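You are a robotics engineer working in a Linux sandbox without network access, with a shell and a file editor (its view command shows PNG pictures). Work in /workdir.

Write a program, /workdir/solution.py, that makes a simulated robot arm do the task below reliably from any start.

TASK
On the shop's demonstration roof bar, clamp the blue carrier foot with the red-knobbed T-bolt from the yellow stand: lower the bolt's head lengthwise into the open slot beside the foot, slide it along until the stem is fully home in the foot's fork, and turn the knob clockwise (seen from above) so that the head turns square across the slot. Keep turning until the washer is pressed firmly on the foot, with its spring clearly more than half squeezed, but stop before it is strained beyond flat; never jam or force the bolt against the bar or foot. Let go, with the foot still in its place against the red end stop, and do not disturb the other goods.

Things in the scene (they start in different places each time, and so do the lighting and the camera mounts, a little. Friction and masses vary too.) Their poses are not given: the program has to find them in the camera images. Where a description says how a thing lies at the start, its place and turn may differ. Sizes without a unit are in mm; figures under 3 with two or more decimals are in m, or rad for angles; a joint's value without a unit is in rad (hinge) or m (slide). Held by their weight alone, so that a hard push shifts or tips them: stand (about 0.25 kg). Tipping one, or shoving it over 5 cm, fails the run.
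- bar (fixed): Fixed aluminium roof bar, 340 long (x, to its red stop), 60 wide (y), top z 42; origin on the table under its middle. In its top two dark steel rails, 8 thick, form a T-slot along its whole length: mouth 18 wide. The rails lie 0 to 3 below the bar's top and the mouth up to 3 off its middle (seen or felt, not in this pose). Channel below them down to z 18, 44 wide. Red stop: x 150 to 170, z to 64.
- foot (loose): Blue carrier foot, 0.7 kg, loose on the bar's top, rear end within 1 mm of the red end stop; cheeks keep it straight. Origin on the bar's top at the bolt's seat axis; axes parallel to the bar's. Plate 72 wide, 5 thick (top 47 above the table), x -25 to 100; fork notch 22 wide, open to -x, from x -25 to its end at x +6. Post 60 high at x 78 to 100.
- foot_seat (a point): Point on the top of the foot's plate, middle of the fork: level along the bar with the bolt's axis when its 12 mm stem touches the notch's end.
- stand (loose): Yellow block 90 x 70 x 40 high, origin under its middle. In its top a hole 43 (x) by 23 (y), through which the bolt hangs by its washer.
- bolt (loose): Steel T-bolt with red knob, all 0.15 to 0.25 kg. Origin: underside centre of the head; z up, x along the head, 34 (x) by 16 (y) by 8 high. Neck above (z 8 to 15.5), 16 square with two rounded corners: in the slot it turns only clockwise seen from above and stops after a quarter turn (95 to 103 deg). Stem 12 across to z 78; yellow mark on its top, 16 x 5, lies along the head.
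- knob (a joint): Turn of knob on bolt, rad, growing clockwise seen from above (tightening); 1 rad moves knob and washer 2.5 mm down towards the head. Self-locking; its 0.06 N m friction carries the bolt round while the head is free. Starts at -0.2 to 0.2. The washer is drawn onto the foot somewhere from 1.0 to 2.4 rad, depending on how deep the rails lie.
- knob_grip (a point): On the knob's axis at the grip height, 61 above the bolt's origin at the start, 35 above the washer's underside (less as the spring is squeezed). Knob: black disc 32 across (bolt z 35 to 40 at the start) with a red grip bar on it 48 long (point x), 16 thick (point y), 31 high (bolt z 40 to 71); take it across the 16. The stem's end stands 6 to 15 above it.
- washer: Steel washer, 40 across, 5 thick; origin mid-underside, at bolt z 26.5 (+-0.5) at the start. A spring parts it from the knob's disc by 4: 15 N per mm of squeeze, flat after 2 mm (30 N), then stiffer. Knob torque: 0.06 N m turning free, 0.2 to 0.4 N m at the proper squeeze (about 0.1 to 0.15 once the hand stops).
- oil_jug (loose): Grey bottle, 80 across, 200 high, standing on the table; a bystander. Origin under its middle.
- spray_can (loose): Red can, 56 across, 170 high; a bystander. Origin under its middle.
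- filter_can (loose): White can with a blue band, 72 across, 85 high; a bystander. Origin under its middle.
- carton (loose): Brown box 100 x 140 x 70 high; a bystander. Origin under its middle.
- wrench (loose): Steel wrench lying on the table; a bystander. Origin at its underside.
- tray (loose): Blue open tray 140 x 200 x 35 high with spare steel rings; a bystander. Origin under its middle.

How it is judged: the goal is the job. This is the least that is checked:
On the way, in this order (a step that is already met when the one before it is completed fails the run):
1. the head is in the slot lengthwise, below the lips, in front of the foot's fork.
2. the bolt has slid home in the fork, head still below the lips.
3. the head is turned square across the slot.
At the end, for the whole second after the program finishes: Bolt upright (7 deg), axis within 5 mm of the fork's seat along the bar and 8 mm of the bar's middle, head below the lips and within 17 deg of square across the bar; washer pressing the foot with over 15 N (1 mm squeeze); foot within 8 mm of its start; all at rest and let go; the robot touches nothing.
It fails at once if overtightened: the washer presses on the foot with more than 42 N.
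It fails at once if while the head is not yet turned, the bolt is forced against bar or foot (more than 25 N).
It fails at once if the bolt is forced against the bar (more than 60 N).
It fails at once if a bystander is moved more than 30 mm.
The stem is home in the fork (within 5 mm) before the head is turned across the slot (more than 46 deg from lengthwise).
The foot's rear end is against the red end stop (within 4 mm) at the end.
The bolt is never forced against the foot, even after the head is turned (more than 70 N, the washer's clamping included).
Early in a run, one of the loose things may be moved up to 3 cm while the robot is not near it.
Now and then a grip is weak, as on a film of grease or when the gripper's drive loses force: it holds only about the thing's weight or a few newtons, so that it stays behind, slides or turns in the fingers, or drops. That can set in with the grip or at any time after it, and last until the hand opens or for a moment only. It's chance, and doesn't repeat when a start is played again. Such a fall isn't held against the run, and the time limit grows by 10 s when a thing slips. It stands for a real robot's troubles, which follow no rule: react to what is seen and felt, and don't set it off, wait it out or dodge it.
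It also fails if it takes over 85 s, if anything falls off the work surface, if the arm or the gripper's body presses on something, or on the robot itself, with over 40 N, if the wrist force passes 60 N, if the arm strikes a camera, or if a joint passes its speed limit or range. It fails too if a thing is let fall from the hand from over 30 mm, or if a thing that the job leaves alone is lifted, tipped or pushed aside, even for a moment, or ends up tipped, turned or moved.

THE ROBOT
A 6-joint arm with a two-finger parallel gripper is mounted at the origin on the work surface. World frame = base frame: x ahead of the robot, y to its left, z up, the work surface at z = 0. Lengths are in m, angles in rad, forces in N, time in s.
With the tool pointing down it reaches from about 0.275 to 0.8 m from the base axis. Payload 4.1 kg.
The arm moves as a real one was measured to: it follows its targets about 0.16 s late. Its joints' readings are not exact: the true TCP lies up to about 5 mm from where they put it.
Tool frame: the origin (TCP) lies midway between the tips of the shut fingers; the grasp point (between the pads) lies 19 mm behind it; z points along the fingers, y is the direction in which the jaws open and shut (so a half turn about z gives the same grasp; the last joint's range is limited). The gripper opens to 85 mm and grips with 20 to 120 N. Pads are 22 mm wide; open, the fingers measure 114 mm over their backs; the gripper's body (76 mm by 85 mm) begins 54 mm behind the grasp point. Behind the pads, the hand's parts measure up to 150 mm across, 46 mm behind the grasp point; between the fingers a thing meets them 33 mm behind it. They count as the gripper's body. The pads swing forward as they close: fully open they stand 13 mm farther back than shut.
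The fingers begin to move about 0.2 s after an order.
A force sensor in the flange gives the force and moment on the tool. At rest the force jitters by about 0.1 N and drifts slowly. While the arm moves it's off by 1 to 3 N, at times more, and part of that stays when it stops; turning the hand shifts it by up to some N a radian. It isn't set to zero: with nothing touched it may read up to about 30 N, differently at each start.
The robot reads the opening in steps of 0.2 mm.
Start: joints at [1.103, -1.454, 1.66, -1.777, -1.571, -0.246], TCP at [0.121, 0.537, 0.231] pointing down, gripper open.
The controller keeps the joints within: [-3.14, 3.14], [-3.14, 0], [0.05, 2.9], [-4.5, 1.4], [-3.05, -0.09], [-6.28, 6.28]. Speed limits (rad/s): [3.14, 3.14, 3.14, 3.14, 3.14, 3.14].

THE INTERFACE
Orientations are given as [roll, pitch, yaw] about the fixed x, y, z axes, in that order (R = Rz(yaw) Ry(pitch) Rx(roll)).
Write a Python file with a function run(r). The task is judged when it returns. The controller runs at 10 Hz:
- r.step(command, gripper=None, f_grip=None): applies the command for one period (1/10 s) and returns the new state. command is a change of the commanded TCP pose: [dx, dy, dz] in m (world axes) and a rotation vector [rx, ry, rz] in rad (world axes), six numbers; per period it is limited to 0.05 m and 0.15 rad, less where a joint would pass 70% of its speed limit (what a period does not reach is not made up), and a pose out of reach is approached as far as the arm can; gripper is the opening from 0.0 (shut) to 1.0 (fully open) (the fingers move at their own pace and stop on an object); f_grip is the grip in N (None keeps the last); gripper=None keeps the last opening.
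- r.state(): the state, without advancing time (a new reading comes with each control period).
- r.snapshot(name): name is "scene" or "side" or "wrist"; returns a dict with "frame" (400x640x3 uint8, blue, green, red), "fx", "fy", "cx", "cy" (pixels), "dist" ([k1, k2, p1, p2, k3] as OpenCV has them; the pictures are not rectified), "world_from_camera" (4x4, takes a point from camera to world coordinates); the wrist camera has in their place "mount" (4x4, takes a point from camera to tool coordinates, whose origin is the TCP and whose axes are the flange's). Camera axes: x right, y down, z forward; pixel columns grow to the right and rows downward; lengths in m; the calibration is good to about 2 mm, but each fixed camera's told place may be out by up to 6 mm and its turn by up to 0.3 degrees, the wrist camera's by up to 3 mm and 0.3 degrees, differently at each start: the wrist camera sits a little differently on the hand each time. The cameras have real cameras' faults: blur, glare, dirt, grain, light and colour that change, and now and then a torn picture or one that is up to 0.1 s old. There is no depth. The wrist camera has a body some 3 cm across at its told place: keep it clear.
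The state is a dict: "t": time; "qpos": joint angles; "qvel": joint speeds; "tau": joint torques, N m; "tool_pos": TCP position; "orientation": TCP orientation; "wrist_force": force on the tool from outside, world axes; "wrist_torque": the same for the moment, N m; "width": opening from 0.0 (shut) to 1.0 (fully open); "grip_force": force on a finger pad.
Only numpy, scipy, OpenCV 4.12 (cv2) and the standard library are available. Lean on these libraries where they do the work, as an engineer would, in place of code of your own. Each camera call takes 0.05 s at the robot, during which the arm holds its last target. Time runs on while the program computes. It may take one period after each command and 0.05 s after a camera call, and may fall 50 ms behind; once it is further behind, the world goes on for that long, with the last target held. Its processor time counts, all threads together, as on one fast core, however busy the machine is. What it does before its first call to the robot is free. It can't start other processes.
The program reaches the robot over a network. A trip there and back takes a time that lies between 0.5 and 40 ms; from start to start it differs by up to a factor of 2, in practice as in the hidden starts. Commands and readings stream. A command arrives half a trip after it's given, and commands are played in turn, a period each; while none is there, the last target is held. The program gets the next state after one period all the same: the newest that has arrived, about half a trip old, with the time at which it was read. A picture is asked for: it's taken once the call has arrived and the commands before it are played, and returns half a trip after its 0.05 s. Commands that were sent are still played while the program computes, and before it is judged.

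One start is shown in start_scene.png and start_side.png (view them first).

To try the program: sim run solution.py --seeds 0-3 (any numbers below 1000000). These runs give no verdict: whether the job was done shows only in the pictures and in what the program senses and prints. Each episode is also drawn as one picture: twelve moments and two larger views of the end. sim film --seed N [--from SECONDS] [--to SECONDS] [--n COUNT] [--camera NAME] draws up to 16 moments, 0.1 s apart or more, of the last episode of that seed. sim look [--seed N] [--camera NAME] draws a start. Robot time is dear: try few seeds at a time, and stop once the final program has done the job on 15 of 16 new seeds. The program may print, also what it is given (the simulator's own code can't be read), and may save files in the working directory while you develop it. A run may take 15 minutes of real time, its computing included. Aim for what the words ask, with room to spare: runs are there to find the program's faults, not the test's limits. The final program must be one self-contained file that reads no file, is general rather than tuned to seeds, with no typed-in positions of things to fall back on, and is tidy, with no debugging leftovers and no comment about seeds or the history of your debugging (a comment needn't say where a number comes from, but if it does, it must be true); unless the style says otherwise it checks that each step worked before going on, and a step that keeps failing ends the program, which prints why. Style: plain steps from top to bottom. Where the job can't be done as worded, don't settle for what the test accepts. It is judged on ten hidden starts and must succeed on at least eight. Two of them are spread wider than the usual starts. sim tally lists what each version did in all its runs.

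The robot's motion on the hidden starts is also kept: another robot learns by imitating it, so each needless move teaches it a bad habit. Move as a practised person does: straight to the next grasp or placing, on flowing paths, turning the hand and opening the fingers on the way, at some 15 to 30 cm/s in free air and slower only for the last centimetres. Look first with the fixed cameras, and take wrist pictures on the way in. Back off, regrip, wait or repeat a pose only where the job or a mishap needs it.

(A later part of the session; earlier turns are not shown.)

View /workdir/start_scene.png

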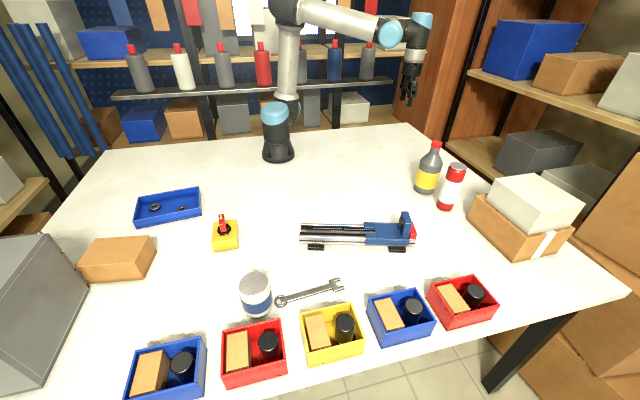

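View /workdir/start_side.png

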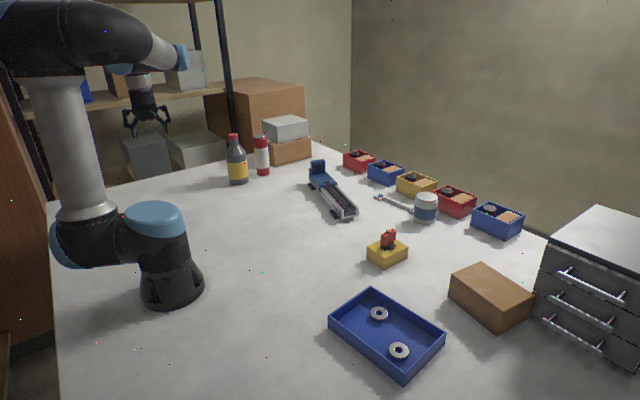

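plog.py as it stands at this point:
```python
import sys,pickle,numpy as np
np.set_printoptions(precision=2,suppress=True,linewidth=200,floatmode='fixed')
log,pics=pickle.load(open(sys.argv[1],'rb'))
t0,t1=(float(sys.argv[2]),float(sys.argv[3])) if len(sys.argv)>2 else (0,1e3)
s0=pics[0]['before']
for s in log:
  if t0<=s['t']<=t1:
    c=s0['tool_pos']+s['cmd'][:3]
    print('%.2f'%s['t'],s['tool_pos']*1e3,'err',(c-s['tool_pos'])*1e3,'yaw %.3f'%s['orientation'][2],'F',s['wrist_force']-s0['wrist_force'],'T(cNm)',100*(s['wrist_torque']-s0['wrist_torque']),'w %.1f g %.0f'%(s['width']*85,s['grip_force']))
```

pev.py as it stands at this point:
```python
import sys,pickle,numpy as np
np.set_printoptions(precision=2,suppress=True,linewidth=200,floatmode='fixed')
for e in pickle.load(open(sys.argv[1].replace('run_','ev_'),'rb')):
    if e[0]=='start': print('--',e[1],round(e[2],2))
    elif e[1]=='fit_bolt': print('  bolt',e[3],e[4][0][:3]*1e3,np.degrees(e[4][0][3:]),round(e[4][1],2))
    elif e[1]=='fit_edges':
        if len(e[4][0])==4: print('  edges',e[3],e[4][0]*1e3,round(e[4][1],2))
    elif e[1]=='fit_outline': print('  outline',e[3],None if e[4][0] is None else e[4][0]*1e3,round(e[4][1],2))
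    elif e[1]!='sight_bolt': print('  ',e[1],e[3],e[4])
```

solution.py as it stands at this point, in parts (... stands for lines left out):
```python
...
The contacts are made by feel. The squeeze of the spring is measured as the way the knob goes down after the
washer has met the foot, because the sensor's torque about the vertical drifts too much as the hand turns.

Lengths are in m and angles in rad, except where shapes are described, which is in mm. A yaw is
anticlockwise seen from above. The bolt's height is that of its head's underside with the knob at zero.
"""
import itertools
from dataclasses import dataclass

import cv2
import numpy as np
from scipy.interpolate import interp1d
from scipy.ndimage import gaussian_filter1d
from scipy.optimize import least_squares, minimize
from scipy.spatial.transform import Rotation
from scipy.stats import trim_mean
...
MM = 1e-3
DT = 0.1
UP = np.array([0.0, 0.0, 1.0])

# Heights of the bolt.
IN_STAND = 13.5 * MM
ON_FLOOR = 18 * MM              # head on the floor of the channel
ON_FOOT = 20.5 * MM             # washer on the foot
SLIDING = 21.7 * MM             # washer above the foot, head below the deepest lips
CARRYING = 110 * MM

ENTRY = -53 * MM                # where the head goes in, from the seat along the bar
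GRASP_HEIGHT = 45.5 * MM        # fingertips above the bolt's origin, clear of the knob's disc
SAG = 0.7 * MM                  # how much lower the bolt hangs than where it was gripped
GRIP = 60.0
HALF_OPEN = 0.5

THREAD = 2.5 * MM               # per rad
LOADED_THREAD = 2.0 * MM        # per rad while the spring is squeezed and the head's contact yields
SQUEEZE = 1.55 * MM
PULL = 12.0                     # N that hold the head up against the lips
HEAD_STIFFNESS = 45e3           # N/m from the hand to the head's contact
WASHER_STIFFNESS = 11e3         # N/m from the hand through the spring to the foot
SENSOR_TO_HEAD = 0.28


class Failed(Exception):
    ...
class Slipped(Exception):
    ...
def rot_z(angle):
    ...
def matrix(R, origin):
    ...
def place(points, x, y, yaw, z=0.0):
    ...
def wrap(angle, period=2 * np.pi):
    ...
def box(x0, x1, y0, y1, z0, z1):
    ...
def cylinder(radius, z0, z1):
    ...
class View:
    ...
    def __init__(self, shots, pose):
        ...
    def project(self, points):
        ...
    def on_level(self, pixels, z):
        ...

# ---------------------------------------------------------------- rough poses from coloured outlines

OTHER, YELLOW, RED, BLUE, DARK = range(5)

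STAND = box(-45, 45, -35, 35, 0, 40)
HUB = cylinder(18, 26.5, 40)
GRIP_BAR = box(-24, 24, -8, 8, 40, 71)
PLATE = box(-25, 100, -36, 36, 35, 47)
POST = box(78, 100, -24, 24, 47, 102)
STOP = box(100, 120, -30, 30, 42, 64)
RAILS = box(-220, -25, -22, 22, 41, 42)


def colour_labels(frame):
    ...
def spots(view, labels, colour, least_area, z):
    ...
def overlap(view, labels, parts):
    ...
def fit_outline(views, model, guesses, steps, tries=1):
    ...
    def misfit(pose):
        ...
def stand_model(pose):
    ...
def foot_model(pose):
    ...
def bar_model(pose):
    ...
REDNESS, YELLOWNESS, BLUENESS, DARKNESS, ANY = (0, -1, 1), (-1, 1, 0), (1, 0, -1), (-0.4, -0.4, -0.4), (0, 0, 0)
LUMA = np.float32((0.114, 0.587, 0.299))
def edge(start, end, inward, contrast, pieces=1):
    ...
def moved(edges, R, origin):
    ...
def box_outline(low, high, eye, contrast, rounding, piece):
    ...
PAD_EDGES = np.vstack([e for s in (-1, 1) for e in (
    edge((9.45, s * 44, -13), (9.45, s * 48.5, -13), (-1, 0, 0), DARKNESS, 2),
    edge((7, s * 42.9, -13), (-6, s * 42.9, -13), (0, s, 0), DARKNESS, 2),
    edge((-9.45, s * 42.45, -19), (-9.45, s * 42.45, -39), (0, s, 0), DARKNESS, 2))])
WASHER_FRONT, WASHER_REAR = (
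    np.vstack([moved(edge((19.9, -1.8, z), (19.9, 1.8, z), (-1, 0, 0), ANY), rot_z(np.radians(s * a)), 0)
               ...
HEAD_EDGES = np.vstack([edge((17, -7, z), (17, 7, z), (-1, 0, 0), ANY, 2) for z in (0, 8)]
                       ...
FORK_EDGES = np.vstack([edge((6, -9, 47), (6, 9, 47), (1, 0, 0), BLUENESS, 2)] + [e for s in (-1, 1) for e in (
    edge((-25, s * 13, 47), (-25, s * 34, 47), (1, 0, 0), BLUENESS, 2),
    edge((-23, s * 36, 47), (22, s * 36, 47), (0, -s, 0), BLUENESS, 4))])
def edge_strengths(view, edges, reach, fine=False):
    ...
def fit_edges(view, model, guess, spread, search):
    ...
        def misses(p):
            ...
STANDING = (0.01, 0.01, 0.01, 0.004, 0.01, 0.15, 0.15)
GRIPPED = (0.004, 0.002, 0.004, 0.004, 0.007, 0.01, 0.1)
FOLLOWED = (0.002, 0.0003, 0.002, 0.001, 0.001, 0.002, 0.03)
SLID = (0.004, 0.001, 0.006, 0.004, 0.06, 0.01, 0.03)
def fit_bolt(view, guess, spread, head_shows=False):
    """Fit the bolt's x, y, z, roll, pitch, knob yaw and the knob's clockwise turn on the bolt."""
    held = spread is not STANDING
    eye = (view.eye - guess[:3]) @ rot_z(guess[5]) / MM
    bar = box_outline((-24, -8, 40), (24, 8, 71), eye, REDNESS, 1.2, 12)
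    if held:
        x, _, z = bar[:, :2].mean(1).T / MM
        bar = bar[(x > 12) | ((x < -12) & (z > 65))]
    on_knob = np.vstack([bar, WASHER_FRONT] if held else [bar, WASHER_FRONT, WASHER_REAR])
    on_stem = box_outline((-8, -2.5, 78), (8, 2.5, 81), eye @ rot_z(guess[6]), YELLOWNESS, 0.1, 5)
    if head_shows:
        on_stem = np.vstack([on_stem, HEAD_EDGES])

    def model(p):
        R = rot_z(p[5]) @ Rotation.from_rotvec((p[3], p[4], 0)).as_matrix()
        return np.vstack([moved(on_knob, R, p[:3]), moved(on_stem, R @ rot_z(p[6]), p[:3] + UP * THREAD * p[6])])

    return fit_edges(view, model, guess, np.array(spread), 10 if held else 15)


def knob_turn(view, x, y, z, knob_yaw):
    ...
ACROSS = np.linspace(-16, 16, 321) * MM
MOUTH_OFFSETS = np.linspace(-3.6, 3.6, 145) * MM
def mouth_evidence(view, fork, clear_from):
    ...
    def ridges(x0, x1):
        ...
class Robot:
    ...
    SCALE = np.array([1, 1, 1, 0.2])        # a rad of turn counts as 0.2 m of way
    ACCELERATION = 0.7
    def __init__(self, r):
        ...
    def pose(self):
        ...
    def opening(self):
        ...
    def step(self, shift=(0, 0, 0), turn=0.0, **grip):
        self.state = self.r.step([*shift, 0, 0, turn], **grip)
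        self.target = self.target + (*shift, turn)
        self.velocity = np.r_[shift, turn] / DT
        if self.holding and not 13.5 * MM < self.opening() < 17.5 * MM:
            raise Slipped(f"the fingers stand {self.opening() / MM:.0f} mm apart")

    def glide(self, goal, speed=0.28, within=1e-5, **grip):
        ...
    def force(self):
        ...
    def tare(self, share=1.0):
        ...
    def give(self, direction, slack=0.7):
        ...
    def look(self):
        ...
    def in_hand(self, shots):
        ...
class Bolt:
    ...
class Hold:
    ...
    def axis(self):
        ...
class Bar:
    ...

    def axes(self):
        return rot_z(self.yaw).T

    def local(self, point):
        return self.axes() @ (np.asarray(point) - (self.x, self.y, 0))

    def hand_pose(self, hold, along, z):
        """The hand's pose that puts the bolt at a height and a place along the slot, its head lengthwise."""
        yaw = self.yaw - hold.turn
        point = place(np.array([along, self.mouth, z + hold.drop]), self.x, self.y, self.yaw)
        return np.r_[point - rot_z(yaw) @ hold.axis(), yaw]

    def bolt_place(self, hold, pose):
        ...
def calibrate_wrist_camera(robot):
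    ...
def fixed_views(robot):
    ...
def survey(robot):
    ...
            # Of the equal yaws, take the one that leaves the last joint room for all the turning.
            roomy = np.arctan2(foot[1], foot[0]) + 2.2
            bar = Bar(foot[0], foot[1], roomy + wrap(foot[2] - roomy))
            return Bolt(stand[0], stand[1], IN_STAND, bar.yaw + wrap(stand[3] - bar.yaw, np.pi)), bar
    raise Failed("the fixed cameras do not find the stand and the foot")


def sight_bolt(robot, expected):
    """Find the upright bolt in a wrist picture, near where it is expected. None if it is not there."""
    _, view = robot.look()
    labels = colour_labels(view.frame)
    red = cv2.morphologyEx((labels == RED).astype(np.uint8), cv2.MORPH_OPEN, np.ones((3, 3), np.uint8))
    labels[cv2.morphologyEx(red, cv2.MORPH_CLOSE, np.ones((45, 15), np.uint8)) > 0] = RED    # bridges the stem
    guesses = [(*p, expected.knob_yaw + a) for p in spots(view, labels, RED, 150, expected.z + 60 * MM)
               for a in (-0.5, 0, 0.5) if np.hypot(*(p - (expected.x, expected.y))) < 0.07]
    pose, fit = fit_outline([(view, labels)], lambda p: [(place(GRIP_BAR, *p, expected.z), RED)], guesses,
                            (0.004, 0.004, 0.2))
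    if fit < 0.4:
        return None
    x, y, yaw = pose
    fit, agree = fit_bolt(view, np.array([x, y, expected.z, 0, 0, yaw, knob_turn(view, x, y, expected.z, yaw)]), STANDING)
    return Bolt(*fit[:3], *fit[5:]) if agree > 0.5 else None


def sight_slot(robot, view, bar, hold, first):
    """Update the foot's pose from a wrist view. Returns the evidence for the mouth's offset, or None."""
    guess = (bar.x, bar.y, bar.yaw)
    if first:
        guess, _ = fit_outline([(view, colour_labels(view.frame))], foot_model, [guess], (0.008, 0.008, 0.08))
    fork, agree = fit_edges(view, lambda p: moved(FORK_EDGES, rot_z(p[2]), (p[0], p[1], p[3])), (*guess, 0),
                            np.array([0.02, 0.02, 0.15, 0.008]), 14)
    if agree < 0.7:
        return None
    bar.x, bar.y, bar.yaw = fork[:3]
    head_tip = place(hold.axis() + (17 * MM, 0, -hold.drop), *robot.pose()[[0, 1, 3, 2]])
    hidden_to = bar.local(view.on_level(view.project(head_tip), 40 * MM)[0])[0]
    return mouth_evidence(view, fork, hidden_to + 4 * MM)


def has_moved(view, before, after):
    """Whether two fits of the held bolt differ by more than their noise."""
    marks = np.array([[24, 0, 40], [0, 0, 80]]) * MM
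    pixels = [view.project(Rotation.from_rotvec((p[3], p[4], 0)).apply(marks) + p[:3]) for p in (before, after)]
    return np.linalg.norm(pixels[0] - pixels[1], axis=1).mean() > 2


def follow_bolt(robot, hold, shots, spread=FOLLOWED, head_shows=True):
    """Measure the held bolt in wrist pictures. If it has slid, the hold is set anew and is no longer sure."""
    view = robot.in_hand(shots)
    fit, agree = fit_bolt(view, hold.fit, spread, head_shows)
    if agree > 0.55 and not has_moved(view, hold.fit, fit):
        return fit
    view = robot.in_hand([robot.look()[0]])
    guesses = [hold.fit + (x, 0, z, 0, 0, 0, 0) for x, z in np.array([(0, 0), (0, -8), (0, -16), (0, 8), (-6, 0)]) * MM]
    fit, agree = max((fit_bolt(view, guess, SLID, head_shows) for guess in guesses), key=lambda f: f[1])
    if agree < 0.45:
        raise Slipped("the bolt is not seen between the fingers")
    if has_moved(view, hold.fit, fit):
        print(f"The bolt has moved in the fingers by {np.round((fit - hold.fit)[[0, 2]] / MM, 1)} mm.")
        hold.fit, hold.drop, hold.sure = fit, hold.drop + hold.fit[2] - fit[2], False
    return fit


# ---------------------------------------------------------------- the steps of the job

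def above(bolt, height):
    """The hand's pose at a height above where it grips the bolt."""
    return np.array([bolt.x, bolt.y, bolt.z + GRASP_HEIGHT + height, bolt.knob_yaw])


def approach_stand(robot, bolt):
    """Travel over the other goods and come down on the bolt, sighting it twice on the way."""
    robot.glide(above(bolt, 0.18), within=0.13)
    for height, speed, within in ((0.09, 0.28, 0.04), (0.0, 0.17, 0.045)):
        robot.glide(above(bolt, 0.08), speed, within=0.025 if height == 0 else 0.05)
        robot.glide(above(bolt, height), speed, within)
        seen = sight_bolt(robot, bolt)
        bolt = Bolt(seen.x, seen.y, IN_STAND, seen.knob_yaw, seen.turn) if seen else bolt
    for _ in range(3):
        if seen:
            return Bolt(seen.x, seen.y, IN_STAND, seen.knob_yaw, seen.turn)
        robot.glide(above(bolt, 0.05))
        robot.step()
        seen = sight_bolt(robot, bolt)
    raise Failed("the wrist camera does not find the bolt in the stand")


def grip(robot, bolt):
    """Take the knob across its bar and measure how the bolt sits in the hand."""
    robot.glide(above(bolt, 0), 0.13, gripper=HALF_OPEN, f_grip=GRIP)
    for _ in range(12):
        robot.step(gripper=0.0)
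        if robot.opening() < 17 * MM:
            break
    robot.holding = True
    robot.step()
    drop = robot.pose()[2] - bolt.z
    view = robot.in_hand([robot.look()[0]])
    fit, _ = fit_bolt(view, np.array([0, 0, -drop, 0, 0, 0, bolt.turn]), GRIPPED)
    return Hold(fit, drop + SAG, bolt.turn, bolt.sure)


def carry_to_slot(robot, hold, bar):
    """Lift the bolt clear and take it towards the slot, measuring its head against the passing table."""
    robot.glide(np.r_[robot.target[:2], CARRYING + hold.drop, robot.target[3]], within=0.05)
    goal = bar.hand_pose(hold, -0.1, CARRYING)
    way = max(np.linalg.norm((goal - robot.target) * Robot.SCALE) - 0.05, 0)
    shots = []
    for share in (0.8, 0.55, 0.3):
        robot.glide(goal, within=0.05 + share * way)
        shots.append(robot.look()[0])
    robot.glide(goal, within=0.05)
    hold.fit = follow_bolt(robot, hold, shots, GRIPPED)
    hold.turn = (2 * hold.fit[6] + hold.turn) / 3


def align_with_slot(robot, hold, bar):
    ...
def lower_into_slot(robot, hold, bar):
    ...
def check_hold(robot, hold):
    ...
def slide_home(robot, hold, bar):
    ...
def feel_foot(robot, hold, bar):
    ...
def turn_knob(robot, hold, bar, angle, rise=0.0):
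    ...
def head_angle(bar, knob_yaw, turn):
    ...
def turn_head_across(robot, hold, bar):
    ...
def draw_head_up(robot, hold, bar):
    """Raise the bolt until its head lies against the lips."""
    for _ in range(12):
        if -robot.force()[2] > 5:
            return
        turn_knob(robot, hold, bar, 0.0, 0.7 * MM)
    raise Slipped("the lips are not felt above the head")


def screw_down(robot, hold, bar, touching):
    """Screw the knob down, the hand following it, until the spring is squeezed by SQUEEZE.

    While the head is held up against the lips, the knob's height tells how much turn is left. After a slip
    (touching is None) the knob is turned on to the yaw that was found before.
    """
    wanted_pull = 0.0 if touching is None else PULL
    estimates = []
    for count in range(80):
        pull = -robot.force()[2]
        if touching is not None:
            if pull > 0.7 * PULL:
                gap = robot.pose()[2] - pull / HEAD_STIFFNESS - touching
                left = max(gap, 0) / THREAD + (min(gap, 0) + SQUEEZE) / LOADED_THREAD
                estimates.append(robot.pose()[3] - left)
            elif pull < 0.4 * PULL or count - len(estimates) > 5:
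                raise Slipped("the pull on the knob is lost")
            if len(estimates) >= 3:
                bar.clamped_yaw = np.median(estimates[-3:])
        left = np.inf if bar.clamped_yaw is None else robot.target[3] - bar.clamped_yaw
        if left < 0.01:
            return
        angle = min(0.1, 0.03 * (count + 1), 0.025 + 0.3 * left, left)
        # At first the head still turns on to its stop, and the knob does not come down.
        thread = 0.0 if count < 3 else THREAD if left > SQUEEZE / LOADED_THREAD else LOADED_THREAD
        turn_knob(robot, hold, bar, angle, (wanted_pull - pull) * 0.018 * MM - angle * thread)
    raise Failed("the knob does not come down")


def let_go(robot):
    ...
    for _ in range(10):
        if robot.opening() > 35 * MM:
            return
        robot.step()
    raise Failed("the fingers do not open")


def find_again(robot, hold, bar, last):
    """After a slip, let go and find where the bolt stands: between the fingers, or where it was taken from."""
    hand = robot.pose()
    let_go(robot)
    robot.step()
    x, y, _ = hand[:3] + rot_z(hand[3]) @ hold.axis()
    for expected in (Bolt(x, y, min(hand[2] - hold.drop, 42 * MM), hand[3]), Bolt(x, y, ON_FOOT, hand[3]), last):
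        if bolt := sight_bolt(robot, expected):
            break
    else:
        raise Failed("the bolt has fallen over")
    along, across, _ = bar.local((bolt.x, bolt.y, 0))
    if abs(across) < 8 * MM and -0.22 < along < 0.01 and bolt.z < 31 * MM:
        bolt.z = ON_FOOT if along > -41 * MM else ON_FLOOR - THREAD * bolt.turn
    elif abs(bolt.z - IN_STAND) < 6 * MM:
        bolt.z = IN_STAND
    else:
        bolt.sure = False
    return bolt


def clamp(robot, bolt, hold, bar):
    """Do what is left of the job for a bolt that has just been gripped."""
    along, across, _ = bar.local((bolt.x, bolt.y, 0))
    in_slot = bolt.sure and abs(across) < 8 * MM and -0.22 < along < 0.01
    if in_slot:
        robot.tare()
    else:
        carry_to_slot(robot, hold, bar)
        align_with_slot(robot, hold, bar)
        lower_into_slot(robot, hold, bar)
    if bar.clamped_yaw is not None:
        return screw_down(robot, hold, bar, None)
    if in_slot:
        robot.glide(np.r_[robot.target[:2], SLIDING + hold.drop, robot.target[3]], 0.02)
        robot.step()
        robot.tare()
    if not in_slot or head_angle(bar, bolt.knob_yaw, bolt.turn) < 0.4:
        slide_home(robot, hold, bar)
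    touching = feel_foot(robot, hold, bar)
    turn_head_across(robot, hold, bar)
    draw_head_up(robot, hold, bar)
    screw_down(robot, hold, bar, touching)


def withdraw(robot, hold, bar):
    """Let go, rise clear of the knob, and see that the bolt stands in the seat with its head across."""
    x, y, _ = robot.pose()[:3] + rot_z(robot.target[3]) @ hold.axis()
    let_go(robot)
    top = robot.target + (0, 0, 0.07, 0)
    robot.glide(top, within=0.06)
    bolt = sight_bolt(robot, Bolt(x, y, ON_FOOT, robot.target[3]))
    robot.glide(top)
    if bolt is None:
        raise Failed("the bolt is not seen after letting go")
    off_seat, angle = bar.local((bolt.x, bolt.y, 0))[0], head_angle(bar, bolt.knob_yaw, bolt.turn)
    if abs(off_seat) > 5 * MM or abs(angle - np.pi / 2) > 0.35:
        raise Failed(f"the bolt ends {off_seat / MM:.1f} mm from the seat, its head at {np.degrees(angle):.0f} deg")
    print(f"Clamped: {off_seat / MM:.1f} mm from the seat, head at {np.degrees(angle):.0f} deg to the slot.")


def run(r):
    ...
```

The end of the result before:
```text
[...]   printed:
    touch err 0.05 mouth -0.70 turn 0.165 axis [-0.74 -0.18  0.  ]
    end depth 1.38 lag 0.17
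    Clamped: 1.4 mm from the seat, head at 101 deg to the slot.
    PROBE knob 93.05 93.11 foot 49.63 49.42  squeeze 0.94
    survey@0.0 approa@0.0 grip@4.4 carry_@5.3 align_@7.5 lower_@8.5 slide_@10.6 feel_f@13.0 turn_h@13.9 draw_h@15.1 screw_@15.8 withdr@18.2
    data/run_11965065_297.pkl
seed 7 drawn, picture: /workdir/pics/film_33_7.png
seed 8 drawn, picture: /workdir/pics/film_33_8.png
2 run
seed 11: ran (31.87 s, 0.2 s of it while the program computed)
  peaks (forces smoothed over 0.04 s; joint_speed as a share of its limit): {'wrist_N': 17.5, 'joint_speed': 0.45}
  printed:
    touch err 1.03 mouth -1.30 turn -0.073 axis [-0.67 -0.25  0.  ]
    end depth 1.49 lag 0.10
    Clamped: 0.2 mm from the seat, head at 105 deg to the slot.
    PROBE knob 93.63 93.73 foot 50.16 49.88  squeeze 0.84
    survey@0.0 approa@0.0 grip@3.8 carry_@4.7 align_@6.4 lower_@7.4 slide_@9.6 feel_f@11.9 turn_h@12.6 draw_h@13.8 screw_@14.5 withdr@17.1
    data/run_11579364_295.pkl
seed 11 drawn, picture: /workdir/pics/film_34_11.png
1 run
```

```bash
cd /workdir; python3 plog.py data/run_11574489_291.pkl 12 17.6;python3 plog.py data/run_11579364_295.pkl 13.5 17.6; for f in data/run_*; do python3 pev.py $f | tail -14; done
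```

```text
12.02 [570.53 262.92  67.77] err [0.35 1.87 0.25] yaw 1.527 F [-2.29 -6.89 -0.24] T(cNm) [-204.14   61.22    6.30] w 15.0 g 60
12.12 [570.61 263.08  67.76] err [-0.13 -0.76  0.26] yaw 1.527 F [-2.87 -8.49  0.68] T(cNm) [-247.60   83.81    5.37] w 15.0 g 60
12.28 [570.46 262.39  67.80] err [ 0.01 -0.06  0.22] yaw 1.527 F [ 0.38 -2.68 -2.07] T(cNm) [-65.94   6.92   4.87] w 15.0 g 60
12.38 [570.42 262.25  67.79] err [ 0.05  0.02 -0.13] yaw 1.527 F [ 0.17 -1.20 -1.80] T(cNm) [-36.45  -3.15   2.58] w 15.0 g 60
12.47 [570.39 262.20  67.61] err [ 0.08  0.06 -0.29] yaw 1.527 F [-0.23 -1.28 -1.77] T(cNm) [-22.67   1.60   2.61] w 15.0 g 60
12.57 [570.36 262.18  67.30] err [ 0.10  0.07 -0.34] yaw 1.528 F [-0.20 -0.62 -1.81] T(cNm) [-18.00   2.84   3.58] w 15.0 g 60
12.68 [570.36 262.18  66.98] err [ 0.10  0.08 -0.36] yaw 1.528 F [-0.17  0.17 -0.39] T(cNm) [-18.57  17.13   2.19] w 15.0 g 60
12.78 [570.38 262.19  66.77] err [ 0.09  0.06 -0.50] yaw 1.528 F [-1.69 -0.45  1.92] T(cNm) [-27.50  50.50   2.18] w 15.0 g 60
12.88 [570.41 262.20  66.60] err [ 0.06  0.05 -0.33] yaw 1.528 F [-2.39 -0.33  3.98] T(cNm) [-35.81  74.83   2.28] w 15.0 g 61
12.97 [570.40 262.20  66.63] err [0.06 0.06 1.07] yaw 1.528 F [-2.32 -0.09  3.03] T(cNm) [-32.73  63.40   2.22] w 15.0 g 60
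13.07 [570.36 262.19  67.06] err [0.11 0.08 0.64] yaw 1.523 F [ 0.15 -0.02 -1.64] T(cNm) [-15.84   4.19   2.99] w 15.0 g 60
13.18 [570.31 262.19  67.28] err [0.21 0.11 0.42] yaw 1.489 F [ 0.12 -0.32 -1.94] T(cNm) [-13.83   8.20   4.43] w 15.0 g 60
13.28 [570.34 262.21  67.40] err [0.26 0.11 0.30] yaw 1.414 F [-0.19 -1.07 -2.11] T(cNm) [-15.59  11.90   3.66] w 15.0 g 60
13.38 [570.39 262.23  67.44] err [0.29 0.11 0.26] yaw 1.301 F [-0.48 -2.39 -2.10] T(cNm) [-16.91   9.33   1.06] w 15.0 g 60
13.47 [570.46 262.23  67.44] err [0.29 0.10 0.25] yaw 1.170 F [ 0.65 -1.47 -2.68] T(cNm) [-18.61   9.25  -2.36] w 15.0 g 60
13.57 [570.55 262.24  67.45] err [0.29 0.09 0.25] yaw 1.032 F [ 0.26 -2.34 -2.69] T(cNm) [-19.78   9.52  -2.12] w 15.0 g 60
13.68 [570.63 262.23  67.45] err [0.29 0.08 0.24] yaw 0.893 F [ 0.28 -3.93 -2.95] T(cNm) [-19.33   8.71  -5.32] w 15.0 g 60
13.78 [570.70 262.23  67.45] err [0.29 0.05 0.24] yaw 0.754 F [ 0.37 -2.70 -1.67] T(cNm) [-15.81   6.06  -5.45] w 15.0 g 60
13.88 [570.79 262.23  67.47] err [0.27 0.01 0.23] yaw 0.614 F [-0.63 -2.73 -3.16] T(cNm) [-15.25   3.15 -10.05] w 15.0 g 60
13.97 [570.87 262.21  67.48] err [ 0.25 -0.02  0.22] yaw 0.474 F [ 0.97 -3.05 -3.04] T(cNm) [-10.82  -1.42 -11.72] w 15.0 g 60
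14.07 [570.95 262.18  67.49] err [ 0.23 -0.05  0.21] yaw 0.334 F [-0.64 -4.43 -2.39] T(cNm) [-11.94  -2.82 -12.50] w 15.0 g 60
14.18 [571.01 262.13  67.48] err [ 0.21 -0.05  0.21] yaw 0.196 F [-1.38 -4.87 -1.27] T(cNm) [-13.13   1.17 -14.23] w 15.0 g 60
14.32 [571.06 262.07  67.54] err [0.16 0.01 0.85] yaw 0.045 F [-1.42 -5.38 -1.89] T(cNm) [-13.82  -1.89 -15.37] w 15.0 g 60
14.43 [571.05 262.04  67.92] err [0.17 0.04 1.17] yaw 0.013 F [-0.87 -5.06 -2.71] T(cNm) [-13.27   1.00 -16.50] w 15.0 g 60
14.53 [571.08 262.05  68.54] err [0.14 0.03 1.26] yaw 0.002 F [-1.39 -4.79 -2.96] T(cNm) [-13.28   0.81 -17.06] w 15.0 g 60
14.62 [571.07 262.05  69.21] err [0.14 0.03 1.28] yaw -0.001 F [-1.31 -5.18 -3.13] T(cNm) [-15.53   1.57 -15.92] w 15.0 g 60
14.72 [571.04 262.04  69.87] err [0.17 0.04 1.33] yaw -0.002 F [-0.59 -5.45 -6.99] T(cNm) [-14.68 -20.46 -17.71] w 15.0 g 59
14.82 [570.89 261.97  70.03] err [0.33 0.11 1.87] yaw -0.002 F [  3.61  -4.80 -14.92] T(cNm) [  18.82 -136.35  -16.80] w 15.0 g 59
14.93 [570.79 261.91  70.16] err [0.53 0.14 1.74] yaw -0.005 F [  6.38  -3.64 -20.92] T(cNm) [  40.68 -219.29   -8.66] w 15.0 g 59
15.03 [570.76 261.89  70.18] err [0.76 0.14 1.60] yaw -0.026 F [  5.16  -3.69 -21.47] T(cNm) [  43.53 -190.77   -4.65] w 15.0 g 59
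15.12 [570.71 261.87  70.16] err [0.98 0.12 1.50] yaw -0.071 F [  2.86  -4.07 -18.29] T(cNm) [  30.45 -105.90   -7.01] w 15.0 g 59
15.22 [570.71 261.86  70.11] err [1.06 0.08 1.23] yaw -0.143 F [ -0.16  -5.31 -15.45] T(cNm) [  6.83 -29.87 -10.42] w 15.0 g 59
15.32 [570.94 261.70  70.06] err [0.85 0.18 1.01] yaw -0.233 F [  0.34  -6.84 -14.05] T(cNm) [-24.11 -42.24  -7.88] w 15.0 g 60
15.43 [570.97 261.69  69.82] err [0.83 0.14 1.01] yaw -0.330 F [ -1.47  -4.65 -15.17] T(cNm) [ -9.66 -37.48  -5.34] w 15.0 g 60
15.53 [570.99 261.68  69.58] err [0.81 0.09 0.99] yaw -0.428 F [ -2.71  -5.08 -14.79] T(cNm) [  1.75 -39.21  -8.24] w 15.0 g 60
15.62 [571.00 261.67  69.33] err [0.80 0.04 0.99] yaw -0.528 F [ -1.62  -6.39 -15.44] T(cNm) [ 10.95 -43.75 -11.20] w 15.0 g 60
15.72 [571.01 261.65  69.08] err [0.78 0.01 0.97] yaw -0.628 F [ -0.68  -5.46 -15.69] T(cNm) [ 21.32 -47.72 -10.18] w 15.0 g 60
15.82 [571.03 261.63  68.84] err [ 0.75 -0.03  0.94] yaw -0.728 F [ -1.88  -5.13 -15.45] T(cNm) [ 29.35 -55.30 -10.03] w 15.0 g 60
15.93 [571.04 261.60  68.59] err [ 0.73 -0.05  0.93] yaw -0.828 F [ -3.03  -3.72 -15.12] T(cNm) [ 38.24 -61.28  -9.32] w 15.0 g 60
16.02 [571.05 261.57  68.34] err [ 0.71 -0.07  0.92] yaw -0.928 F [ -3.64  -4.02 -13.79] T(cNm) [ 43.89 -68.65 -10.81] w 15.0 g 60
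16.12 [571.06 261.54  68.10] err [ 0.69 -0.08  0.93] yaw -1.028 F [ -2.35  -2.49 -14.84] T(cNm) [ 52.15 -72.80  -9.74] w 15.0 g 59
16.23 [571.06 261.52  67.85] err [ 0.68 -0.09  0.92] yaw -1.128 F [ -2.91  -4.03 -16.34] T(cNm) [ 55.92 -82.05  -9.77] w 15.0 g 59
16.32 [571.07 261.50  67.60] err [ 0.67 -0.09  0.93] yaw -1.228 F [ -2.75  -3.83 -15.80] T(cNm) [ 59.92 -90.13 -10.14] w 15.0 g 59
16.43 [571.07 261.49  67.36] err [ 0.67 -0.08  0.96] yaw -1.328 F [ -1.80  -3.66 -15.43] T(cNm) [ 63.77 -93.40  -6.15] w 15.0 g 59
16.52 [571.07 261.49  67.14] err [ 0.67 -0.08  0.96] yaw -1.428 F [ -2.22  -2.39 -15.07] T(cNm) [ 68.34 -91.69  -2.88] w 15.0 g 59
16.62 [571.07 261.48  66.91] err [ 0.67 -0.06  0.98] yaw -1.528 F [ -3.39  -2.35 -15.97] T(cNm) [ 64.48 -94.13   0.06] w 15.0 g 59
16.73 [571.06 261.48  66.69] err [ 0.67 -0.05  0.98] yaw -1.628 F [ -3.13  -1.70 -15.32] T(cNm) [ 62.89 -97.65   4.14] w 15.0 g 59
16.82 [571.07 261.47  66.47] err [ 0.67 -0.02  1.00] yaw -1.727 F [ -3.35  -1.76 -15.50] T(cNm) [  57.69 -100.33    7.17] w 15.0 g 59
16.93 [571.07 261.47  66.26] err [ 0.69 -0.00  1.07] yaw -1.820 F [ -5.43  -1.67 -16.17] T(cNm) [ 56.26 -97.45  10.57] w 15.0 g 59
17.02 [571.07 261.46  66.09] err [0.71 0.02 1.13] yaw -1.896 F [ -4.64  -2.35 -16.07] T(cNm) [ 51.03 -91.26  13.41] w 15.0 g 59
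17.12 [571.09 261.48  65.94] err [0.69 0.01 0.70] yaw -1.947 F [ -5.81  -1.42 -14.36] T(cNm) [ 45.10 -66.76  15.63] w 15.0 g 60
17.23 [571.14 261.49  65.82] err [ 0.65 -0.01  0.83] yaw -1.970 F [-7.91 -2.02 -9.50] T(cNm) [ 28.53 -15.45  15.34] w 15.0 g 60
17.32 [571.71 261.49  66.52] err [ 0.07 -0.00  0.13] yaw -1.978 F [-7.21 -3.31  0.83] T(cNm) [-14.02  14.72 -12.21] w 28.2 g 0
17.43 [571.78 261.49  66.65] err [ 0.01 -0.00  0.00] yaw -1.980 F [-7.67 -3.38  0.43] T(cNm) [-12.18  16.45 -12.54] w 41.9 g 0
17.52 [571.65 261.44  67.43] err [0.14 0.04 9.72] yaw -1.981 F [-7.64 -3.42 -1.54] T(cNm) [-12.86  15.63 -11.56] w 42.5 g 0
13.56 [685.13  71.53  68.07] err [0.31 0.02 0.30] yaw 0.423 F [-4.03 -0.72 -1.27] T(cNm) [-30.45  26.77   6.51] w 15.0 g 60
13.66 [685.21  71.47  68.07] err [ 0.28 -0.01  0.30] yaw 0.283 F [-3.02 -0.58 -1.79] T(cNm) [-23.39  24.14   4.22] w 15.0 g 60
13.76 [685.28  71.41  68.09] err [ 0.25 -0.04  0.29] yaw 0.145 F [-4.31  1.99 -1.18] T(cNm) [-17.94  19.43   6.39] w 15.0 g 60
13.91 [685.33  71.35  68.14] err [0.20 0.03 0.93] yaw -0.005 F [-1.58  2.27 -2.40] T(cNm) [-11.66  13.83   3.38] w 15.0 g 60
14.01 [685.33  71.34  68.52] err [0.20 0.04 1.25] yaw -0.037 F [-2.63  2.82 -1.63] T(cNm) [-9.40  9.64  3.34] w 15.0 g 60
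14.11 [685.37  71.33  69.14] err [0.16 0.05 1.33] yaw -0.048 F [-2.99  2.64 -1.68] T(cNm) [-11.12   7.21   6.05] w 15.0 g 60
14.21 [685.37  71.33  69.81] err [0.16 0.05 1.36] yaw -0.051 F [-2.84  2.58 -1.68] T(cNm) [-11.07   6.74   5.39] w 15.0 g 60
14.31 [685.37  71.33  70.52] err [0.15 0.05 1.36] yaw -0.052 F [-2.76  3.05 -1.99] T(cNm) [-9.29  5.44  4.76] w 15.0 g 60
14.41 [685.37  71.33  71.21] err [0.16 0.05 1.36] yaw -0.053 F [-3.28  2.59 -1.70] T(cNm) [-9.47  7.94  4.60] w 15.0 g 60
14.51 [685.22  71.33  71.48] err [0.31 0.05 1.79] yaw -0.053 F [  0.29   2.02 -10.02] T(cNm) [-15.46 -90.05   5.35] w 15.0 g 59
14.61 [685.13  71.32  71.60] err [0.46 0.02 1.74] yaw -0.056 F [  2.92   2.88 -15.61] T(cNm) [ -14.14 -166.78   11.61] w 15.0 g 59
14.71 [685.05  71.32  71.63] err [ 0.68 -0.04  1.68] yaw -0.076 F [  1.79   3.05 -15.34] T(cNm) [ -12.35 -139.52   12.89] w 15.0 g 59
14.81 [684.97  71.32  71.63] err [ 0.87 -0.12  1.66] yaw -0.122 F [ -0.53   3.89 -15.10] T(cNm) [ -3.73 -75.15  12.11] w 15.0 g 59
14.91 [684.94  71.31  71.61] err [ 0.94 -0.18  1.41] yaw -0.194 F [ -2.36   4.48 -14.33] T(cNm) [  2.79 -21.25  12.76] w 15.0 g 59
15.01 [685.09  71.16  71.56] err [ 0.79 -0.10  1.21] yaw -0.283 F [ -1.48   2.62 -13.96] T(cNm) [-11.55 -46.77  11.67] w 15.0 g 59
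15.11 [685.10  71.12  71.32] err [ 0.78 -0.14  1.20] yaw -0.380 F [ -0.80   3.28 -13.95] T(cNm) [ -0.38 -43.98  12.66] w 15.0 g 59
15.21 [685.09  71.09  71.08] err [ 0.77 -0.18  1.20] yaw -0.479 F [ -2.45   4.65 -15.06] T(cNm) [  5.74 -42.66  11.07] w 15.0 g 59
15.31 [685.09  71.06  70.83] err [ 0.76 -0.21  1.17] yaw -0.578 F [ -0.77   4.90 -13.82] T(cNm) [ 12.67 -44.68  10.31] w 15.0 g 59
15.41 [685.08  71.02  70.59] err [ 0.74 -0.24  1.17] yaw -0.678 F [ -1.12   5.67 -14.18] T(cNm) [ 21.82 -44.21  10.50] w 15.0 g 59
15.51 [685.06  70.99  70.34] err [ 0.72 -0.27  1.17] yaw -0.778 F [ -1.24   5.45 -14.72] T(cNm) [ 30.71 -52.66   9.91] w 15.0 g 59
15.61 [685.04  70.97  70.09] err [ 0.70 -0.30  1.15] yaw -0.878 F [  1.05   7.06 -12.89] T(cNm) [ 37.06 -56.46   6.90] w 15.0 g 59
15.71 [685.02  70.93  69.85] err [ 0.68 -0.32  1.17] yaw -0.978 F [  0.49   6.38 -12.72] T(cNm) [ 44.25 -63.69   7.16] w 15.0 g 59
15.81 [684.99  70.91  69.60] err [ 0.67 -0.34  1.19] yaw -1.078 F [  1.13   6.94 -13.44] T(cNm) [ 50.80 -71.94   7.27] w 15.0 g 59
15.91 [684.97  70.90  69.36] err [ 0.67 -0.34  1.19] yaw -1.178 F [  1.12   6.96 -14.81] T(cNm) [ 57.01 -81.60   1.97] w 15.0 g 59
16.01 [684.94  70.89  69.11] err [ 0.67 -0.35  1.17] yaw -1.278 F [  3.02   7.40 -14.63] T(cNm) [ 62.07 -87.19   3.71] w 15.0 g 59
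16.11 [684.92  70.89  68.86] err [ 0.67 -0.35  1.17] yaw -1.378 F [  3.35   8.65 -15.27] T(cNm) [ 64.75 -89.47   3.86] w 15.0 g 59
16.21 [684.90  70.86  68.61] err [ 0.66 -0.31  1.14] yaw -1.478 F [  2.88   7.56 -13.61] T(cNm) [ 59.67 -91.15  -0.51] w 15.0 g 59
16.31 [684.89  70.86  68.37] err [ 0.65 -0.30  1.14] yaw -1.578 F [  3.77   7.34 -13.43] T(cNm) [ 57.64 -89.92  -0.28] w 15.0 g 59
16.41 [684.87  70.87  68.12] err [ 0.64 -0.29  1.21] yaw -1.678 F [  3.35   9.17 -14.82] T(cNm) [ 59.27 -94.95  -0.87] w 15.0 g 59
16.51 [684.84  70.89  67.88] err [ 0.65 -0.29  1.23] yaw -1.778 F [  3.23   6.77 -14.24] T(cNm) [ 59.86 -96.87  -1.59] w 15.0 g 59
16.61 [684.80  70.92  67.66] err [ 0.67 -0.29  1.25] yaw -1.878 F [  4.16   7.83 -14.35] T(cNm) [ 60.00 -96.13   3.36] w 15.0 g 59
16.71 [684.77  70.96  67.44] err [ 0.68 -0.28  1.26] yaw -1.978 F [  2.41   8.03 -13.45] T(cNm) [ 58.72 -99.18   3.14] w 15.0 g 59
16.81 [684.74  71.00  67.22] err [ 0.69 -0.28  1.29] yaw -2.078 F [  2.98   7.27 -16.05] T(cNm) [  59.21 -100.55    5.22] w 15.0 g 59
16.91 [684.72  71.02  67.01] err [ 0.72 -0.25  1.31] yaw -2.176 F [  4.95   7.71 -14.59] T(cNm) [  55.99 -101.08    7.71] w 15.0 g 59
17.01 [684.71  71.04  66.81] err [ 0.76 -0.23  1.40] yaw -2.260 F [  4.94   6.22 -15.26] T(cNm) [ 50.74 -95.16   8.07] w 15.0 g 59
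17.11 [684.70  71.06  66.67] err [ 0.80 -0.22  1.50] yaw -2.320 F [  3.79   6.20 -15.27] T(cNm) [ 45.57 -90.15   9.91] w 15.0 g 59
17.21 [684.73  71.07  66.56] err [ 0.78 -0.24  0.86] yaw -2.352 F [  3.15   4.91 -13.44] T(cNm) [ 43.86 -58.38   9.53] w 15.0 g 59
17.31 [684.78  71.07  66.45] err [ 0.73 -0.24  0.97] yaw -2.365 F [ 0.29  5.38 -9.27] T(cNm) [44.52  7.82  8.40] w 15.0 g 60
17.41 [685.44  70.85  67.28] err [ 0.06 -0.01  0.14] yaw -2.369 F [2.77 4.85 0.76] T(cNm) [  9.21  -1.40 -15.58] w 28.2 g 0
17.51 [685.51  70.83  67.43] err [-0.00  0.00 -0.01] yaw -2.371 F [ 2.77  4.80 -0.44] T(cNm) [  9.82  -0.49 -15.42] w 41.9 g 0
-- lower_into_slot 7.72
-- slide_home 9.87
  bolt 12 [ -1.39  -0.53 -47.70] [-0.07 -0.07  0.04 -6.75] 0.86
  bolt 13 [ -0.50  -0.44 -46.63] [-0.06 -0.07  0.10 -7.03] 0.9
-- feel_foot 12.12
   feel_foot 13 0.06719699775165394
-- turn_head_across 12.97
   knob_turn 14 -0.1029292985711423
-- draw_head_up 14.18
-- screw_down 14.82
-- withdraw 17.02
  outline 15 [  571.00   260.88 -1973.66] 0.9
   knob_turn 15 1.5982777591941413
  bolt 15 [571.32 262.71  20.49] [   0.05    1.14 -112.72   93.21] 0.97
-- lower_into_slot 7.39
-- slide_home 9.55
  bolt 12 [ -0.04  -0.06 -45.76] [ 0.01 -0.11  0.21 -4.92] 0.9
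  bolt 13 [ -0.86  -0.26 -46.96] [ 0.00 -0.10  0.21 -5.03] 0.95
-- feel_foot 11.9
   feel_foot 13 0.06787107943155517
-- turn_head_across 12.56
   knob_turn 14 -0.07382994764353024
-- draw_head_up 13.76
-- screw_down 14.51
-- withdraw 17.11
  outline 15 [  684.68    71.18 -2351.77] 0.88
   knob_turn 15 2.1349059682489
  bolt 15 [685.20  71.92  20.37] [   0.01    0.62 -134.89  110.29] 0.91
-- lower_into_slot 8.47
-- slide_home 10.62
  bolt 12 [ -0.15  -0.20 -44.65] [-0.05 -0.13  0.26  8.85] 0.95
  bolt 13 [ -1.45  -0.54 -46.86] [-0.03 -0.15  0.25  8.32] 0.9
-- feel_foot 12.97
   feel_foot 13 0.06689265108882567
-- turn_head_across 13.93
   knob_turn 14 0.16307775711866834
-- draw_head_up 15.13
-- screw_down 15.78
-- withdraw 18.18
  outline 15 [  563.93   187.94 -2124.47] 0.88
   knob_turn 15 2.2037967781790115
  bolt 15 [564.35 189.64  19.55] [  -0.01    0.91 -121.14  120.64] 0.94
```

```bash
cd /workdir; python3 - <<'E'
s=open('solution.py').read()
def rep(a,b):
    global s
    assert s.count(a)==1,(a,s.count(a)); s=s.replace(a,b)
def sec(a,b,new):
    global s
    i=s.index(a);j=s.index(b,i); s=s[:i]+new+s[j:]
rep("SLIDING = 21.7 * MM ","SLIDING = 21.9 * MM ")
rep("SAG = 0.7 * MM                  # how much lower the bolt hangs than where it was gripped\n",
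    "SAG = 0.5 * MM                  # how much lower the bolt hangs than where it was gripped\nDROOP = 0.006                   # how much lower than told the hand is, per m of reach\n")
rep("LOADED_THREAD = 2.0 * MM ","LOADED_THREAD = 2.2 * MM ")
rep("SQUEEZE = 1.55 * MM","SQUEEZE = 1.7 * MM               # as felt by the hand; about 1.55 mm stay once it lets go".replace("MM               #","MM              #"))
rep("PULL = 12.0 ","PULL = 11.0 ")
rep("GRIP_BAR = box(-24, 24, -8, 8, 40, 71)","GRIP_BAR = box(-24, 24, -8, 8, 40.5, 71.5)")
rep("(-24, -8, 40), (24, 8, 71)","(-24, -8, 40.5), (24, 8, 71.5)")
rep("not 13.5 * MM < self.opening()","not 10.5 * MM < self.opening()")
sec("def sight_bolt","def sight_slot",'''def sight_bolt(robot, near, heights):
    """Find the bolt, upright at one of the heights, in a wrist picture. None if it is not near the given one."""
    _, view = robot.look()
    labels = colour_labels(view.frame)
    red = cv2.morphologyEx((labels == RED).astype(np.uint8), cv2.MORPH_OPEN, np.ones((3, 3), np.uint8))
    labels[cv2.morphologyEx(red, cv2.MORPH_CLOSE, np.ones((45, 15), np.uint8)) > 0] = RED    # bridges the stem
    best, most = None, 0.55
    for z in heights:
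        guesses = [(*p, near.knob_yaw + a) for p in spots(view, labels, RED, 150, z + 60 * MM)
                   for a in (-0.5, 0, 0.5) if np.hypot(*(p - (near.x, near.y))) < 0.07]
        pose, cover = fit_outline([(view, labels)], lambda p: [(place(GRIP_BAR, *p, z), RED)], guesses,
                                  (0.004, 0.004, 0.2))
        if cover > 0.45:
            x, y, yaw = pose
            fit, agree = fit_bolt(view, np.array([x, y, z, 0, 0, yaw, knob_turn(view, x, y, z, yaw)]), STANDING)
            if agree > most:
                best, most = Bolt(*fit[:3], *fit[5:]), agree
    return best


''')
sec("def follow_bolt","# ---------------------------------------------------------------- the steps",'''def follow_bolt(robot, hold, shots, spread=FOLLOWED, head_shows=True):
    """Measure the held bolt in wrist pictures. If it has slid, the hold is set anew and is no longer sure."""
    view = robot.in_hand(shots)
    fit, agree = fit_bolt(view, hold.fit, spread, head_shows)
    if agree > 0.55 and not has_moved(view, hold.fit, fit):
        return fit
    view = robot.in_hand([robot.look()[0]])
    fit, agree = fit_bolt(view, hold.fit, FOLLOWED, head_shows)
    if agree > 0.55 and not has_moved(view, hold.fit, fit):
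        return fit
    guesses = [hold.fit + (0, 0, z * MM, 0, 0, 0, 0) for z in (0, -8, -16, -24, 8)]
    fit, agree = max((fit_bolt(view, guess, SLID, head_shows) for guess in guesses), key=lambda f: f[1])
    hold.sure = False
    if agree > 0.55:
        print(f"The bolt has moved in the fingers by {(fit - hold.fit)[2] / MM:.1f} mm in height.")
        hold.fit, hold.drop = fit, hold.drop + hold.fit[2] - fit[2]
    return hold.fit


''')
sec("def approach_stand","def grip(",'''def approach_stand(robot, bolt):
    """Travel over the other goods and come down on the bolt, sighting it twice on the way."""
    robot.glide(above(bolt, 0.18), within=0.13)
    robot.glide(above(bolt, 0.085), within=0.04)
    bolt = replace(sight_bolt(robot, bolt, [IN_STAND]) or bolt, z=IN_STAND)
    robot.glide(above(bolt, 0.075), 0.22, within=0.02)
    robot.glide(above(bolt, 0), 0.17, within=0.045)
    for _ in range(4):
        if seen := sight_bolt(robot, bolt, [IN_STAND]):
            return replace(seen, z=IN_STAND)
        robot.glide(above(bolt, 0.06))
    raise Failed("the wrist camera does not find the bolt in the stand")


''')
rep("from dataclasses import dataclass","from dataclasses import dataclass, replace")
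rep('''    robot.step()
    drop = robot.pose()[2] - bolt.z
''','''    robot.step()
    if robot.state["grip_force"] < GRIP / 4:
        raise Slipped("the fingers do not press")
    drop = robot.pose()[2] - bolt.z
''')
rep('''    goal = bar.hand_pose(hold, -0.1, CARRYING)
''','''    hold.drop += DROOP * (np.hypot(bar.x, bar.y) - np.hypot(*robot.target[:2]))
    goal = bar.hand_pose(hold, -0.1, CARRYING)
''')
rep('''        if -robot.force()[2] > 5:
            return
        turn_knob(robot, hold, bar, 0.0, 0.7 * MM)''','''        if -robot.force()[2] > 4:
            return turn_knob(robot, hold, bar, 0.03, -0.4 * MM)
        turn_knob(robot, hold, bar, 0.0, 0.7 * MM)''')
rep("0.03 * (count + 1)","0.03 * (count + 2)")
rep("0.0 if count < 3 else","0.0 if count < 2 else")
rep("count - len(estimates) > 5:","count - len(estimates) > 6:")
rep("elif pull < 0.4 * PULL or","elif (pull < 0.4 * PULL and count > 1) or")
sec("def find_again","def clamp",'''def find_again(robot, hold, bar, last):
    """After a slip, let go and find the bolt: below the fingers, or else where it was taken from."""
    x, y, _ = robot.pose()[:3] + rot_z(robot.pose()[3]) @ hold.axis()
    let_go(robot)
    robot.step()
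    bolt = sight_bolt(robot, Bolt(x, y, 0, robot.target[3]), [17 * MM, 40 * MM])
    if bolt is None:
        robot.glide(np.r_[robot.target[:2], max(robot.target[2], 0.13), robot.target[3]], within=0.01)
        robot.glide(above(last, 0.07))
        robot.step()
        bolt = sight_bolt(robot, last, [17 * MM, 40 * MM])
    if bolt is None:
        raise Failed("the bolt has fallen over")
    if bar.has_in_slot(bolt):
        on_foot = bar.local((bolt.x, bolt.y, 0))[0] > -42 * MM
        return replace(bolt, z=ON_FOOT if on_foot else ON_FLOOR - THREAD * bolt.turn)
    return replace(bolt, z=IN_STAND) if abs(bolt.z - IN_STAND) < 7 * MM else replace(bolt, sure=False)


''')
rep('''    def hand_pose(self''','''    def has_in_slot(self, bolt):
        along, across, z = self.local((bolt.x, bolt.y, bolt.z))
        return -0.22 < along < 0.01 and abs(across) < 0.012 and z < 31 * MM

    def hand_pose(self''')
rep('''    along, across, _ = bar.local((bolt.x, bolt.y, 0))
    in_slot = bolt.sure and abs(across) < 8 * MM and -0.22 < along < 0.01
''','''    in_slot = bar.has_in_slot(bolt)
''')
rep("sight_bolt(robot, Bolt(x, y, ON_FOOT, robot.target[3]))","sight_bolt(robot, Bolt(x, y, ON_FOOT, robot.target[3]), [ON_FOOT])")
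rep('''    robot.glide(above(bolt, 0), 0.13, gripper=HALF_OPEN, f_grip=GRIP)
''','''    if np.hypot(*(robot.target[:2] - (bolt.x, bolt.y))) > 8 * MM:
        robot.glide(np.r_[bolt.x, bolt.y, robot.target[2], bolt.knob_yaw], 0.13, within=4 * MM)
    robot.glide(above(bolt, 0), 0.13, gripper=HALF_OPEN, f_grip=GRIP)
''')
open('solution.py','w').write(s)
E
sed -i 's/44.5-((k1/45-((k1/' probe.py; mv data/run_* data/ev_* old/; cat solution.py rec.py probe.py > dev.py; sim run dev.py --seeds 12-15 | grep -v drawn
```

```text
seed 12: ran (32.83 s, 0.08 s of it while the program computed)
  peaks (forces smoothed over 0.04 s; joint_speed as a share of its limit): {'wrist_N': 18.89, 'joint_speed': 0.44}
  printed:
    touch err -0.20 mouth -1.15 turn 0.070 axis [-0.49 -0.15  0.  ]
    end depth 1.53 lag 0.15
    Clamped: 0.0 mm from the seat, head at 101 deg to the slot.
    PROBE knob 93.03 93.03 foot 49.90 49.64  squeeze 1.74
    survey@0.0 approa@0.0 grip@4.3 carry_@5.2 align_@7.6 lower_@8.6 slide_@10.7 feel_f@13.1 turn_h@14.2 draw_h@15.4 screw_@16.4 withdr@19.2
    data/run_11697061_306.pkl
seed 13: ran (31.92 s, 0.27 s of it while the program computed)
  peaks (forces smoothed over 0.04 s; joint_speed as a share of its limit): {'wrist_N': 17.08, 'joint_speed': 0.44}
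  printed:
    touch err 0.20 mouth 2.20 turn -0.018 axis [-0.18 -0.1   0.  ]
    end depth 1.53 lag 0.17
    Clamped: -0.6 mm from the seat, head at 99 deg to the slot.
    PROBE knob 92.67 92.81 foot 49.32 49.01  squeeze 1.42
    survey@0.0 approa@0.0 grip@4.5 carry_@5.3 align_@6.8 lower_@7.9 slide_@10.0 feel_f@12.3 turn_h@13.2 draw_h@14.4 screw_@15.4 withdr@18.4
    data/run_11873668_295.pkl
seed 14: ran (33.39 s, 0.25 s of it while the program computed)
  peaks (forces smoothed over 0.04 s; joint_speed as a share of its limit): {'wrist_N': 18.27, 'joint_speed': 0.44}
  printed:
    touch err -0.09 mouth 0.85 turn -0.030 axis [0.93 0.1  0.  ]
    end depth 1.61 lag 0.08
    Clamped: -4.2 mm from the seat, head at 94 deg to the slot.
    PROBE knob 93.07 93.07 foot 49.90 49.76  squeeze 1.76
    survey@0.0 approa@0.0 grip@5.0 carry_@5.9 align_@8.0 lower_@9.0 slide_@11.2 feel_f@13.3 turn_h@14.4 draw_h@15.6 screw_@16.5 withdr@19.6
    data/run_11819741_310.pkl
seed 15: ran (32.36 s, 0.32 s of it while the program computed)
  peaks (forces smoothed over 0.04 s; joint_speed as a share of its limit): {'wrist_N': 17.62, 'joint_speed': 0.44}
  printed:
    touch err -0.11 mouth -1.70 turn -0.080 axis [-0.54 -0.21  0.  ]
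    end depth 1.52 lag 0.16
    Clamped: -0.1 mm from the seat, head at 102 deg to the slot.
    PROBE knob 93.07 93.08 foot 49.97 49.60  squeeze 1.71
    survey@0.0 approa@0.0 grip@4.1 carry_@5.0 align_@6.9 lower_@7.9 slide_@10.1 feel_f@12.4 turn_h@13.5 draw_h@14.7 screw_@15.6 withdr@18.6
    data/run_11651603_299.pkl
4 run
```

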